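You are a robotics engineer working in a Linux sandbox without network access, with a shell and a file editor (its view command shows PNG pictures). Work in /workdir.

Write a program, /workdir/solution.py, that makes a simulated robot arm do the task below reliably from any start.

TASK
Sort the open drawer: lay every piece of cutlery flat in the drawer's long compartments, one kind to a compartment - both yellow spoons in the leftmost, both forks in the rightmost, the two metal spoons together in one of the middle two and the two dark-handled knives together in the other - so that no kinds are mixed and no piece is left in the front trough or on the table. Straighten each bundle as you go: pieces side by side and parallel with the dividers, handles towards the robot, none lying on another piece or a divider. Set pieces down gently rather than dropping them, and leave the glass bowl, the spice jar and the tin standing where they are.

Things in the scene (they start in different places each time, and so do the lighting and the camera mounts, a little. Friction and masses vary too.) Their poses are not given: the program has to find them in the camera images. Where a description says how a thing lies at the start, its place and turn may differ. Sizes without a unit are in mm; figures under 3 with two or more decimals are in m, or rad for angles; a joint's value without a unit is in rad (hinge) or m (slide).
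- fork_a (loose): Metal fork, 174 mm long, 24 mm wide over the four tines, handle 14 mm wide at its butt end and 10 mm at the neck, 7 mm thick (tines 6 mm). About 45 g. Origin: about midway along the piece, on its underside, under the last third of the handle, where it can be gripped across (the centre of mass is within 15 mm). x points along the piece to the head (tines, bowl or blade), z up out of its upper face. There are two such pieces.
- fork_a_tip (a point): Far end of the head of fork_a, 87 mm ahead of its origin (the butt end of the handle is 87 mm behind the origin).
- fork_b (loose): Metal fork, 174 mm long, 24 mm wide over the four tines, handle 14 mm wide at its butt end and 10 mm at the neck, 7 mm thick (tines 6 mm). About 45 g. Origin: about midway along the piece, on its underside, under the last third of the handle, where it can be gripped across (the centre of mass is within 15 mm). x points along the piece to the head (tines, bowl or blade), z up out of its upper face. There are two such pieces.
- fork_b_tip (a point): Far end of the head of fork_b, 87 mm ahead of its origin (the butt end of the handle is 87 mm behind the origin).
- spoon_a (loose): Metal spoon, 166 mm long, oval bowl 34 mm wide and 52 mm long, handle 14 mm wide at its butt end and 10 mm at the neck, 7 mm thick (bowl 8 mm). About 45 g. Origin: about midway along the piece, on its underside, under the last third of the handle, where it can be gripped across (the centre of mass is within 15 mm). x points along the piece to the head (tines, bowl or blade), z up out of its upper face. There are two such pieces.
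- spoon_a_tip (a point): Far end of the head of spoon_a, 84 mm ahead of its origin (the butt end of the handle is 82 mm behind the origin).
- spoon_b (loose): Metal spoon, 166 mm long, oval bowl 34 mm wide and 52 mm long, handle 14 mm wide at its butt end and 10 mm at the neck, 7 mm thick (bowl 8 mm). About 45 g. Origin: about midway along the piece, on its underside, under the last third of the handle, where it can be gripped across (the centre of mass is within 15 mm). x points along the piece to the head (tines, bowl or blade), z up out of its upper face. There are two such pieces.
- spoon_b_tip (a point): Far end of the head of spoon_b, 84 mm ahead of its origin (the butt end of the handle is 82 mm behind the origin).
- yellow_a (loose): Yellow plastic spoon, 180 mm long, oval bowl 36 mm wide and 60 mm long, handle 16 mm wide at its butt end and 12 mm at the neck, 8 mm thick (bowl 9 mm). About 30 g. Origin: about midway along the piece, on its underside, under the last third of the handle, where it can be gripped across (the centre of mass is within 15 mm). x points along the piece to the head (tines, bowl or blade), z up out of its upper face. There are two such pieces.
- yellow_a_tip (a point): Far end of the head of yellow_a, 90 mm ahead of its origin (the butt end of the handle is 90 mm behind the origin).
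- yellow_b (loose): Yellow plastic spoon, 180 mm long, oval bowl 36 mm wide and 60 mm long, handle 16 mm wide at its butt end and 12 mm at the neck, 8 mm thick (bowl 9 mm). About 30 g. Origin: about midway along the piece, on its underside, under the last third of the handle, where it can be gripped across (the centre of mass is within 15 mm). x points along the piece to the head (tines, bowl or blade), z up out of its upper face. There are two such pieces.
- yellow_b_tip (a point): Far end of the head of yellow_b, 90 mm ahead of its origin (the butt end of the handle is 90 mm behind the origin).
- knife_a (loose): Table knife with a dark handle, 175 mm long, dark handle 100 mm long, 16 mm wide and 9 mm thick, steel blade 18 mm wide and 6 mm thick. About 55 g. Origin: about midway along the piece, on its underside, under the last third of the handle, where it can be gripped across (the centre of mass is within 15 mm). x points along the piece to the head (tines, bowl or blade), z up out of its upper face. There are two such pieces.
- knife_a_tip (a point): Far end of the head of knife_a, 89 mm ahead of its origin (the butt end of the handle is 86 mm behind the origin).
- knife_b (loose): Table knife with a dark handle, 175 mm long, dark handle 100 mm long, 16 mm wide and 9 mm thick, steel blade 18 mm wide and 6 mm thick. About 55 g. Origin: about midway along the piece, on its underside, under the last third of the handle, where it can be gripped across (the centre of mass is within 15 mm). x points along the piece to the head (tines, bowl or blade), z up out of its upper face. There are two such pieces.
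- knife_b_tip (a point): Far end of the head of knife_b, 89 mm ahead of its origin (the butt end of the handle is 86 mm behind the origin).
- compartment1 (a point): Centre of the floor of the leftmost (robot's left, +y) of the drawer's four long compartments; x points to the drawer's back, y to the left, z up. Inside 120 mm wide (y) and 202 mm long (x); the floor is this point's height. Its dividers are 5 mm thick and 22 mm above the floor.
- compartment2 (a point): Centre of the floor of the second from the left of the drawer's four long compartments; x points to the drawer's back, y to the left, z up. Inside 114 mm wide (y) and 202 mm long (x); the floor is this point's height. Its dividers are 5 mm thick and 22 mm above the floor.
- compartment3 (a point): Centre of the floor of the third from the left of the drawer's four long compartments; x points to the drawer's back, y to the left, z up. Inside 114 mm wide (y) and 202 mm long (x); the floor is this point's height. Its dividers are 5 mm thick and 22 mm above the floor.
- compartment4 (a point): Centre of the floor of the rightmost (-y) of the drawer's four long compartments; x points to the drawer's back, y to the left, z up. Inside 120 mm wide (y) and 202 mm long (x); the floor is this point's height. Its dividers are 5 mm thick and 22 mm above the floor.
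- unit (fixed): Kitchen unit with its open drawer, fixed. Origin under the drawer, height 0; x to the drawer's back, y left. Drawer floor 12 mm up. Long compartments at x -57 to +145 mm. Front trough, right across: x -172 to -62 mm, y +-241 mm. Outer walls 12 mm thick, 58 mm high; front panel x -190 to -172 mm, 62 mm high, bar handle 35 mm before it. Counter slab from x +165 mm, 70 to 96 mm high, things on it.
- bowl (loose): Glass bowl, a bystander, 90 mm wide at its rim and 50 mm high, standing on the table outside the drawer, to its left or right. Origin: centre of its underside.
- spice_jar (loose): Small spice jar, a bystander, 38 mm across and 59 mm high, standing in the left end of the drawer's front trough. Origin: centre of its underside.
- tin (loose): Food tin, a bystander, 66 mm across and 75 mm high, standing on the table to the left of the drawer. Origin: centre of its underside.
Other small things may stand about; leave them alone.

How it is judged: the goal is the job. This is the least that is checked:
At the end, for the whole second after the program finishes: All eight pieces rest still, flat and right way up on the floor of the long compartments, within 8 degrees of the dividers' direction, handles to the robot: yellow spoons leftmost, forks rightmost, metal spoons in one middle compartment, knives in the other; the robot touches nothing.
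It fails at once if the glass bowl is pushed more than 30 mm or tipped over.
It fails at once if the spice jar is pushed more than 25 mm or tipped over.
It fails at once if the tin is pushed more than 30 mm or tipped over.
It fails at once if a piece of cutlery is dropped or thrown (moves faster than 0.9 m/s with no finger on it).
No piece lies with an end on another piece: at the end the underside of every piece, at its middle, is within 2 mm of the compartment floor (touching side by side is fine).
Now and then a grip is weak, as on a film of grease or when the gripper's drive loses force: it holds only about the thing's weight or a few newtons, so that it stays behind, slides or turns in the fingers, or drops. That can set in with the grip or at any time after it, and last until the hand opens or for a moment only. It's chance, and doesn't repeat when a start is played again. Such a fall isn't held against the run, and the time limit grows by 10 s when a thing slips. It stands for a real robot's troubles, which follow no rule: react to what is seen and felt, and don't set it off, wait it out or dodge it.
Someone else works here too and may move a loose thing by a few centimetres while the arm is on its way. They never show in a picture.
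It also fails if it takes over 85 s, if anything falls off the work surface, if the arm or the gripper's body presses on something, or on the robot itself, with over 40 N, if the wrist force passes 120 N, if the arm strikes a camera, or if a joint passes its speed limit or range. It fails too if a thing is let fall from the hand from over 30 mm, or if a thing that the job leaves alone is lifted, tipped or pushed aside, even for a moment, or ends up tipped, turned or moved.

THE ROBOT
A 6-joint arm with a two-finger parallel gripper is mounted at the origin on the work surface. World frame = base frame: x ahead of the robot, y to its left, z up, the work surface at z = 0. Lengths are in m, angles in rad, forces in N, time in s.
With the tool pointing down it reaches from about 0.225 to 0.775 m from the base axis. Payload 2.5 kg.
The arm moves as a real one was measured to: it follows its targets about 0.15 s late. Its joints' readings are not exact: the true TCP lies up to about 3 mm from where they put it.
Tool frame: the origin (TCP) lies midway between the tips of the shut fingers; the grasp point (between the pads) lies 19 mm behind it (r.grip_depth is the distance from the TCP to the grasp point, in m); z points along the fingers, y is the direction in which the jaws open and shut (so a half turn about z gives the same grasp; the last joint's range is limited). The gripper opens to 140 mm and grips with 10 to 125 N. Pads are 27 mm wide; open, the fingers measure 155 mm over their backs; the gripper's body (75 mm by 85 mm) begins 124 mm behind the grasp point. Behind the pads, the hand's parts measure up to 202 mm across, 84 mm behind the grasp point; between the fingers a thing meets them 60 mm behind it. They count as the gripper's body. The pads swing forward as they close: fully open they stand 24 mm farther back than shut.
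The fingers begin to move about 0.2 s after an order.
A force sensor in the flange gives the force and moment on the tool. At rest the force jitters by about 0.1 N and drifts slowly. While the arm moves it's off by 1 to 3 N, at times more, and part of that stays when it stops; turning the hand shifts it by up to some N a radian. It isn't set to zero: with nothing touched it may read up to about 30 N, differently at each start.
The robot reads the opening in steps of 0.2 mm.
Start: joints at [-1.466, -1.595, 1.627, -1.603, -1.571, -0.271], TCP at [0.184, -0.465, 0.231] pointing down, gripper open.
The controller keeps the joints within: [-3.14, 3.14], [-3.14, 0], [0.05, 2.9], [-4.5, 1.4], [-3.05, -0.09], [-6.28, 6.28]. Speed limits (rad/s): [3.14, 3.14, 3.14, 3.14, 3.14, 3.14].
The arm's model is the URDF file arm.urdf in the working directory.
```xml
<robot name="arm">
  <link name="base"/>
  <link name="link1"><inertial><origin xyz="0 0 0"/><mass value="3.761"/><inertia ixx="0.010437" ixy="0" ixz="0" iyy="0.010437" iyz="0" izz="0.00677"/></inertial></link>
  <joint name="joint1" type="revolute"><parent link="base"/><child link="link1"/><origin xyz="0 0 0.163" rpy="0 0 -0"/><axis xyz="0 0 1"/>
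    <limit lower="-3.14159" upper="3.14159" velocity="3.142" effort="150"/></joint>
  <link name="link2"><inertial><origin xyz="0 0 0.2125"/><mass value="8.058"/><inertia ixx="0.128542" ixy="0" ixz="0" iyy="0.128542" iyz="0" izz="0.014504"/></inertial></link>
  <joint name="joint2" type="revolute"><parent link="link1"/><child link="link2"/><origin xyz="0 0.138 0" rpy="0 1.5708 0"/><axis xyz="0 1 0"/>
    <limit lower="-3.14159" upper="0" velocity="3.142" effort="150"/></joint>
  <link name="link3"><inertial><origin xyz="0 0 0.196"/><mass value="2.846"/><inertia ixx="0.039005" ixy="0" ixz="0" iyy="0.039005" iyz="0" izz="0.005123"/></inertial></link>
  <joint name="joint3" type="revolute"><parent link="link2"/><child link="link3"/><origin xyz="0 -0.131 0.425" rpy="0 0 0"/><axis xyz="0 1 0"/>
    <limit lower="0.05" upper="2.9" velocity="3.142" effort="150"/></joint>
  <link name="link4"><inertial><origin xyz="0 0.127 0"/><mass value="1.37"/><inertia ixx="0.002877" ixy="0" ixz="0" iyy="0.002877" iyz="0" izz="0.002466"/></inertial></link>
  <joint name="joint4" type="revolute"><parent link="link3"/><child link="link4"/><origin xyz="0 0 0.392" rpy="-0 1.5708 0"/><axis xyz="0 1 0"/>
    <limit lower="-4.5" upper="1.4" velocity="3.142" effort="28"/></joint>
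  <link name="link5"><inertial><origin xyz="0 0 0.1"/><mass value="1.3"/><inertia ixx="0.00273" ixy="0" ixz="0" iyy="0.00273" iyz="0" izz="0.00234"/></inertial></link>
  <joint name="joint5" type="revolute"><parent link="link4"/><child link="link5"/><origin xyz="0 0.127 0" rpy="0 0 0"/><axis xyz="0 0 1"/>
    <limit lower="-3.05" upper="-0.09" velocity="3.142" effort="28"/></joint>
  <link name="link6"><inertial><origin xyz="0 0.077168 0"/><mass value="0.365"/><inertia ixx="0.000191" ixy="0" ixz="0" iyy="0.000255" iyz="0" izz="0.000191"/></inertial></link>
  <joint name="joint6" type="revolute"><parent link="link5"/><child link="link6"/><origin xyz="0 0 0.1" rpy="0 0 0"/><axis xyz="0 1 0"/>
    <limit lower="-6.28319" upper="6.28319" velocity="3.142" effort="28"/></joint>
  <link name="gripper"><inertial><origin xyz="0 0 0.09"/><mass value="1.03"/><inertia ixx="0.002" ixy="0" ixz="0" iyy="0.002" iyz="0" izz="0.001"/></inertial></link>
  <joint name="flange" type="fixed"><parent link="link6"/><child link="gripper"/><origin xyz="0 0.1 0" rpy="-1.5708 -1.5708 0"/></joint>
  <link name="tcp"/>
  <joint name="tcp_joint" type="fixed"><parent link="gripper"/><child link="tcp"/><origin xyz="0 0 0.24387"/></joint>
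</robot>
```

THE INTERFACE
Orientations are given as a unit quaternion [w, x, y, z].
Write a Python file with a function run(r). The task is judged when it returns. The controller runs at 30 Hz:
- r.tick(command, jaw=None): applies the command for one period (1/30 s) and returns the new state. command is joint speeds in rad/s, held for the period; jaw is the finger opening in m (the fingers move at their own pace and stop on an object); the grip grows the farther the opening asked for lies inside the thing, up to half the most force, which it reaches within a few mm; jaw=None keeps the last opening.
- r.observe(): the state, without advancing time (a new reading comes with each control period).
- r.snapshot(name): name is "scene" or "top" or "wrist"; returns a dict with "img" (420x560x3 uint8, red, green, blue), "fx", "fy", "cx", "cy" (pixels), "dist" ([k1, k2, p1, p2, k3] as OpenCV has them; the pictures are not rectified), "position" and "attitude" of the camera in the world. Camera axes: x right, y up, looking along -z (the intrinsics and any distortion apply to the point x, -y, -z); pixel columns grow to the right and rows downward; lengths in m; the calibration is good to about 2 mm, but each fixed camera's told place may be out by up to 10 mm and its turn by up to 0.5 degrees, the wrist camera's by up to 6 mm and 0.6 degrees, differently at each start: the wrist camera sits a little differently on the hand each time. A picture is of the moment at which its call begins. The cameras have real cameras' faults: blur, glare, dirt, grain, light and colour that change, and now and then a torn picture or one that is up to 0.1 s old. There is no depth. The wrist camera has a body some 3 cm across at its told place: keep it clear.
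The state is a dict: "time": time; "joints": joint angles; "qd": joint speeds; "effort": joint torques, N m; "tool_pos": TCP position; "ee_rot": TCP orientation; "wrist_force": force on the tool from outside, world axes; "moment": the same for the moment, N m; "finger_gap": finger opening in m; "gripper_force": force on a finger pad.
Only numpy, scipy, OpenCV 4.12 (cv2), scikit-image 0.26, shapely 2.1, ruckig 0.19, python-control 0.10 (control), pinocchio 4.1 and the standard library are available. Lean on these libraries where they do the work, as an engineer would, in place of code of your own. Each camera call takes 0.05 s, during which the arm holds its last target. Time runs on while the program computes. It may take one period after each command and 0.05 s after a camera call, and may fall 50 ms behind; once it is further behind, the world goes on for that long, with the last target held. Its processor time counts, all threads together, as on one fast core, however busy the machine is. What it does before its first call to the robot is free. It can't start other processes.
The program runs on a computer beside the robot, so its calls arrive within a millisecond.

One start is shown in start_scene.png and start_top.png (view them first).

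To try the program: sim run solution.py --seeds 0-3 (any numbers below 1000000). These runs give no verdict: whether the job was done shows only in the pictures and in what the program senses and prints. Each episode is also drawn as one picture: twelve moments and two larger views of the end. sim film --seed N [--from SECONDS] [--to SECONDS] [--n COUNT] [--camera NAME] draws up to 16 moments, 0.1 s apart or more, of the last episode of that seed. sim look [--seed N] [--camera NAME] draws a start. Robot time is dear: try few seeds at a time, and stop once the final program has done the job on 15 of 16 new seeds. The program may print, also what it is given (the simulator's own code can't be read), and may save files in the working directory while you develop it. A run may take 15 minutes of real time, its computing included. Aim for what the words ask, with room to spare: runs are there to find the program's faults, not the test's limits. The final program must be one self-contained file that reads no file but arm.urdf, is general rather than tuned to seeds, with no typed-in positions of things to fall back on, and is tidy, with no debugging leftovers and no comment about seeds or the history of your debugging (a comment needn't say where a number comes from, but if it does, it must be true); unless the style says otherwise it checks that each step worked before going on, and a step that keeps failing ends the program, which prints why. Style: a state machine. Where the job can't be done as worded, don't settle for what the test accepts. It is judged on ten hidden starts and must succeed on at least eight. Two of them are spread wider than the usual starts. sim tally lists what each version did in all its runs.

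```bash
cd /workdir; ls -la; sim --help; nproc; python3 -V
```

View /workdir/start_scene.png

View /workdir/start_top.png

```text
total 844
drwxr-xr-x  3 agent agent   4096 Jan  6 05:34 .
drwxr-xr-x 23 root  root    4096 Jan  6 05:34 ..
-rw-r--r--  1 agent agent   2854 Jan  1  1970 arm.urdf
drwxr-xr-x  2 agent agent   4096 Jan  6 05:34 pics
-rw-r--r--  1 agent agent 341228 Jan  1  1970 start_scene.png
-rw-r--r--  1 agent agent 501832 Jan  1  1970 start_top.png
usage: sim [-h] {run,look,film,tally} ...

positional arguments:
  {run,look,film,tally}

options:
  -h, --help            show this help message and exit
4
Python 3.13.15
```

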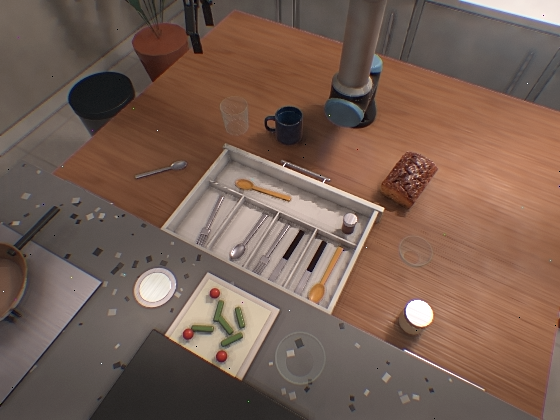

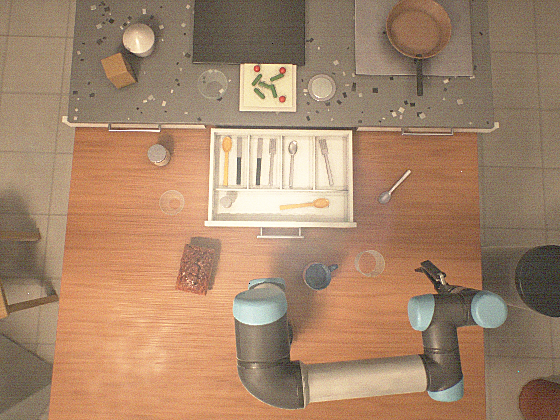

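```bash
cd /workdir; for c in run look film tally; do sim $c --help; done; ls pics; sim tally; for s in 1 2 3 4 5 6; do sim look --seed $s --camera top; done; ls pics
```

```text
usage: sim run [-h] [--seeds SEEDS] [--film] program

positional arguments:
  program

options:
  -h, --help     show this help message and exit
  --seeds SEEDS
  --film
usage: sim look [-h] [--seed SEED] [--camera CAMERA]

options:
  -h, --help       show this help message and exit
  --seed SEED
  --camera CAMERA
usage: sim film [-h] [--seed SEED] [--from START] [--to STOP] [--n N]
                [--camera CAMERA]

options:
  -h, --help       show this help message and exit
  --seed SEED
  --from START
  --to STOP
  --n N
  --camera CAMERA
usage: sim tally [-h] [program]

positional arguments:
  program

options:
  -h, --help  show this help message and exit
no runs yet
picture: /workdir/pics/look_1.png
picture: /workdir/pics/look_2.png
picture: /workdir/pics/look_3.png
picture: /workdir/pics/look_4.png
picture: /workdir/pics/look_5.png
picture: /workdir/pics/look_6.png
look_1.png
look_2.png
look_3.png
look_4.png
look_5.png
look_6.png
```

```bash
cd /workdir; for s in 7 8 9 10 11 12; do sim look --seed $s --camera top >/dev/null; done; python3 -c "
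import cv2,numpy as np
ims=[cv2.imread(f'pics/look_{i}.png') for i in range(1,13)]
print(ims[0].shape)
"
```

View /workdir/pics/look_1.png

```text
(420, 560, 3)
```

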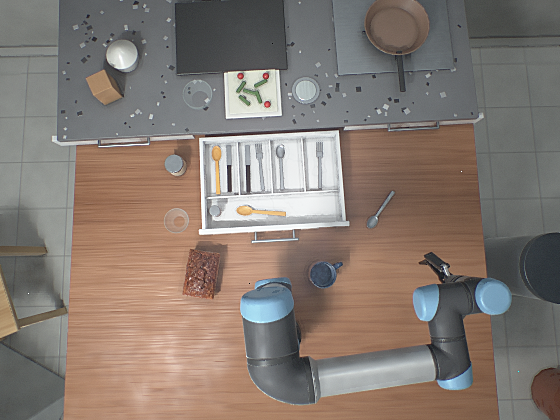

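```bash
cd /workdir; python3 -c "
import cv2,numpy as np
ims=[cv2.resize(cv2.imread(f'pics/look_{i}.png')[100:300,130:450],None,fx=2,fy=2,interpolation=cv2.INTER_CUBIC) for i in range(1,13)]
cv2.imwrite('pics/m.png',np.vstack([np.hstack(ims[i*3:i*3+3]) for i in range(4)]))
"
```

View /workdir/pics/m.png

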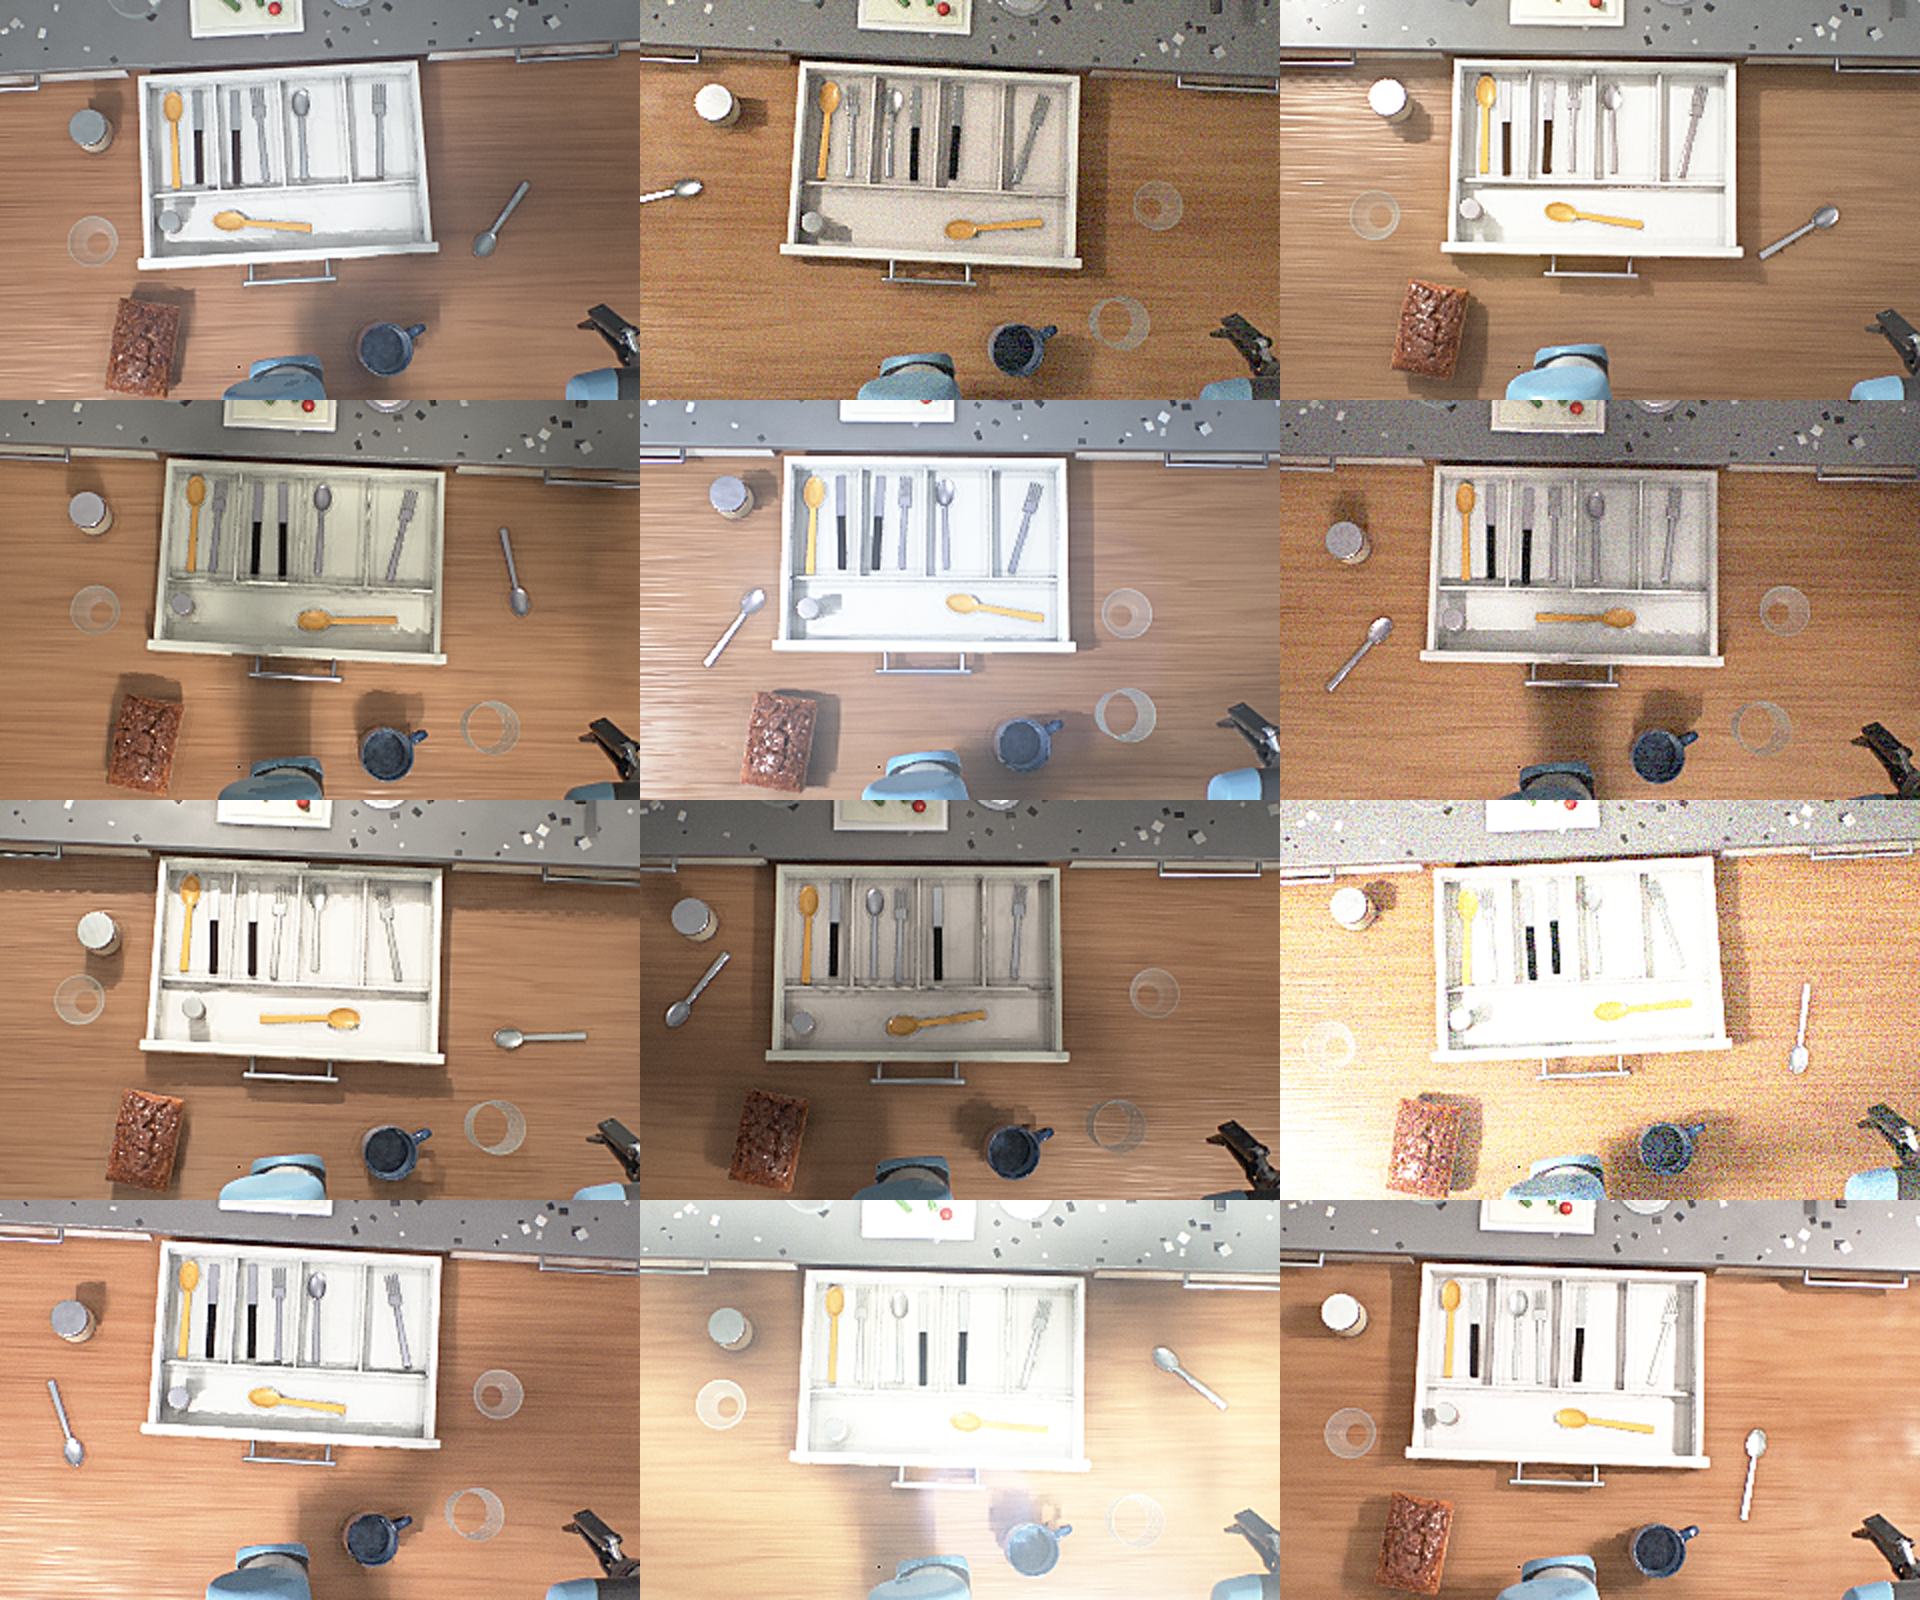

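```bash
cd /workdir; mkdir -p data; cat > probe0.py <<'E'
import numpy as np, cv2, pickle
from scipy.spatial.transform import Rotation as Ro
def R(q): return Ro.from_quat(q,scalar_first=True).as_matrix()
def run(r):
    np.set_printoptions(precision=4,suppress=True)
    s=r.observe(); print(s); print([a for a in dir(r) if not a.startswith('_')], r.grip_depth)
    for n in ('scene','top','wrist'):
        c=r.snapshot(n); print(n,{k:v for k,v in c.items() if k!='img'}); print(R(c['attitude']))
    Rt=R(s['ee_rot']); print(Rt); print('cam in tool',Rt.T@(np.array(c['position'])-s['tool_pos']),'\n',Rt.T@R(c['attitude']))
    ims=[c['img']]
    for i in range(45):
        s=r.tick([0.3 if i<15 else 0,0,0,0,0,0.6 if i<15 else 0],jaw=0.03); print(round(s['time'],3),np.array(s['joints'])[[0,5]],s['finger_gap'],s['gripper_force'],np.array(s['wrist_force']))
    ims.append(r.snapshot('wrist')['img'])
    cv2.imwrite('pics/w.png',np.hstack(ims)[...,::-1])
E
sim run probe0.py --seeds 1
```

View /workdir/pics/w.png

```text
seed 1: ran (3.0 s)
  peaks (forces smoothed over 0.04 s; joint_speed as a share of its limit): {'wrist_N': 1.19, 'joint_speed': 0.19}
  printed:
    {'time': 0.0, 'joints': array([-1.4663, -1.5945,  1.6272, -1.6035, -1.5708, -0.2713]), 'qd': array([-0.0007,  0.0008, -0.0035,  0.0006,  0.0025,  0.0025]), 'effort': array([  0.0071, -22.6084, -23.6962,  -2.6368,   0.002 ,   0.0063]), 'tool_pos': array([ 0.1835, -0.4651,  0.2312]), 'ee_rot': array([ 0.    ,  0.8267, -0.5626, -0.    ]), 'wrist_force': array([  2.7557, -17.418 ,  -7.9204]), 'moment': array([0.0498, 0.004 , 0.0219]), 'gripper_force': 0.0, 'finger_gap': 0.13999999999999999}
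    ['MotionError', 'grip_depth', 'observe', 'snapshot', 'tick'] 0.0188
    scene {'fx': 377.475, 'fy': 377.06666666666666, 'cx': 287.94083333333333, 'cy': 210.02499999999998, 'dist': array([-0.0546,  0.0641,  0.0003, -0.    , -0.0207]), 'position': array([0.9951, 0.2498, 0.9394]), 'attitude': array([0.5127, 0.1454, 0.2248, 0.8158])}
    [[-0.432  -0.7711  0.4678]
     [ 0.9018 -0.3732  0.2177]
     [ 0.0068  0.5159  0.8566]]
    top {'fx': 428.39124999999996, 'fy': 428.39124999999996, 'cx': 276.79625000000004, 'cy': 189.97875, 'dist': array([0., 0., 0., 0., 0.]), 'position': array([0.2857, 0.008 , 1.5625]), 'attitude': array([-0.6982, -0.0514,  0.0473,  0.7125])}
    [[-0.0199  0.99   -0.1393]
     [-0.9998 -0.0207 -0.0044]
     [-0.0073  0.1392  0.9902]]
    wrist {'fx': 424.375, 'fy': 424.375, 'cx': 271.625, 'cy': 191.5625, 'dist': array([ 0.16, -0.22,  0.  ,  0.  ,  0.  ]), 'position': array([ 0.2199, -0.533 ,  0.4561]), 'attitude': array([-0.1854,  0.0217, -0.1143,  0.9758])}
    [[-0.9303  0.3568  0.0846]
     [-0.3667 -0.9051 -0.2151]
     [-0.0001 -0.2311  0.9729]]
    [[ 0.367  -0.9302 -0.    ]
     [-0.9302 -0.367  -0.    ]
     [ 0.      0.     -1.    ]]
    cam in tool [ 0.0765 -0.009  -0.2249] 
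     [[-0.0003  0.9729  0.2311]
     [ 1.      0.0003  0.0002]
     [ 0.0001  0.2311 -0.9729]]
    0.183 [-1.4663 -0.2712] 0.13999999999999999 0.0 [  2.7402 -17.3202  -7.7853]
    0.217 [-1.4654 -0.2694] 0.13999999999999999 0.0 [  1.629  -17.8638  -7.7887]
    0.25 [-1.4626 -0.2633] 0.13999999999999999 0.0 [  1.6989 -17.6536  -8.8405]
    0.283 [-1.4577 -0.2531] 0.13999999999999999 0.0 [  2.0918 -17.8403  -7.6921]
    0.317 [-1.4511 -0.2398] 0.13999999999999999 0.0 [  1.7459 -17.5396  -6.9655]
    0.35 [-1.4433 -0.2243] 0.13999999999999999 0.0 [  1.706  -17.5732  -7.2751]
    0.383 [-1.4347 -0.2072] 0.134176 0.0 [  1.4235 -18.4186  -8.4944]
    0.417 [-1.4256 -0.1892] 0.125888 0.0 [  2.2033 -16.9485  -7.9047]
    0.45 [-1.4161 -0.1704] 0.1176 0.0 [  1.7448 -17.6144  -7.754 ]
    0.483 [-1.4065 -0.1512] 0.10931199999999999 0.0 [  2.709  -16.8578  -7.8511]
    0.517 [-1.3967 -0.1318] 0.101024 0.0 [  1.1286 -16.8471  -7.5188]
    0.55 [-1.3868 -0.1121] 0.092736 0.0 [  2.6238 -16.4623  -7.1484]
    0.583 [-1.3769 -0.0923] 0.084224 0.0 [  2.4945 -16.051   -7.7917]
    0.617 [-1.3669 -0.0725] 0.075936 0.0 [  1.5166 -17.1572  -8.3969]
    0.65 [-1.357  -0.0526] 0.067648 0.0 [  2.2901 -17.4449  -9.0823]
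    0.683 [-1.347  -0.0327] 0.059359999999999996 0.0 [  2.357  -17.0326  -9.101 ]
    0.717 [-1.3378 -0.0145] 0.051072 0.0 [  3.4551 -17.2036  -9.229 ]
    0.75 [-1.3306 -0.0006] 0.04256 0.0 [  3.4061 -16.2569  -9.6306]
    0.783 [-1.3256  0.0091] 0.034272 0.0 [  2.947  -16.9739  -8.4677]
    0.817 [-1.3222  0.0158] 0.030463999999999998 0.0 [  2.3958 -16.6906  -8.3543]
    0.85 [-1.32    0.0203] 0.030016 0.0 [  2.2116 -17.7071  -7.6665]
    0.883 [-1.3186  0.0232] 0.030016 0.0 [  2.0046 -17.3183  -8.1344]
    0.917 [-1.3177  0.0251] 0.030016 0.0 [  2.0165 -17.5362  -7.7842]
    0.95 [-1.3172  0.0264] 0.030016 0.0 [  2.0435 -17.4327  -7.8986]
    0.983 [-1.3168  0.0272] 0.030016 0.0 [  1.7917 -17.3454  -7.8288]
    1.017 [-1.3166  0.0277] 0.030016 0.0 [  1.9526 -17.4719  -7.5057]
    1.05 [-1.3165  0.0281] 0.030016 0.0 [  1.884  -17.8038  -7.708 ]
    1.083 [-1.3164  0.0283] 0.030016 0.0 [  1.8915 -17.528   -7.6995]
    1.117 [-1.3164  0.0284] 0.030016 0.0 [  1.9737 -17.6457  -7.7128]
    1.15 [-1.3164  0.0285] 0.030016 0.0 [  1.8908 -17.5129  -7.7344]
    1.183 [-1.3163  0.0286] 0.030016 0.0 [  1.8438 -17.3907  -7.5212]
    1.217 [-1.3163  0.0286] 0.030016 0.0 [  1.8399 -17.8     -7.6396]
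    1.25 [-1.3163  0.0287] 0.030016 0.0 [  2.0272 -17.933   -7.4677]
    1.283 [-1.3163  0.0287] 0.030016 0.0 [  1.8303 -17.5549  -7.6844]
    1.317 [-1.3163  0.0287] 0.030016 0.0 [  1.8569 -17.7601  -7.6748]
    1.35 [-1.3163  0.0287] 0.030016 0.0 [  1.9741 -17.9056  -7.7349]
    1.383 [-1.3163  0.0287] 0.030016 0.0 [  1.8937 -17.4599  -7.7475]
    1.417 [-1.3163  0.0287] 0.030016 0.0 [  1.9604 -17.5012  -7.8252]
    1.45 [-1.3163  0.0287] 0.030016 0.0 [  1.9869 -17.5472  -7.859 ]
    1.483 [-1.3163  0.0287] 0.030016 0.0 [  2.1372 -17.8591  -7.7096]
    1.517 [-1.3163  0.0287] 0.030016 0.0 [  1.5537 -17.4535  -7.7114]
    1.55 [-1.3163  0.0287] 0.030016 0.0 [  2.2084 -17.8203  -7.517 ]
    1.583 [-1.3163  0.0287] 0.030016 0.0 [  1.7231 -17.8573  -7.441 ]
    1.617 [-1.3163  0.0287] 0.030016 0.0 [  2.0098 -17.3724  -7.2253]
    1.65 [-1.3163  0.0287] 0.030016 0.0 [  1.9026 -17.4665  -7.5227]
seed 1 drawn, picture: /workdir/pics/film_1_1.png
1 run
```

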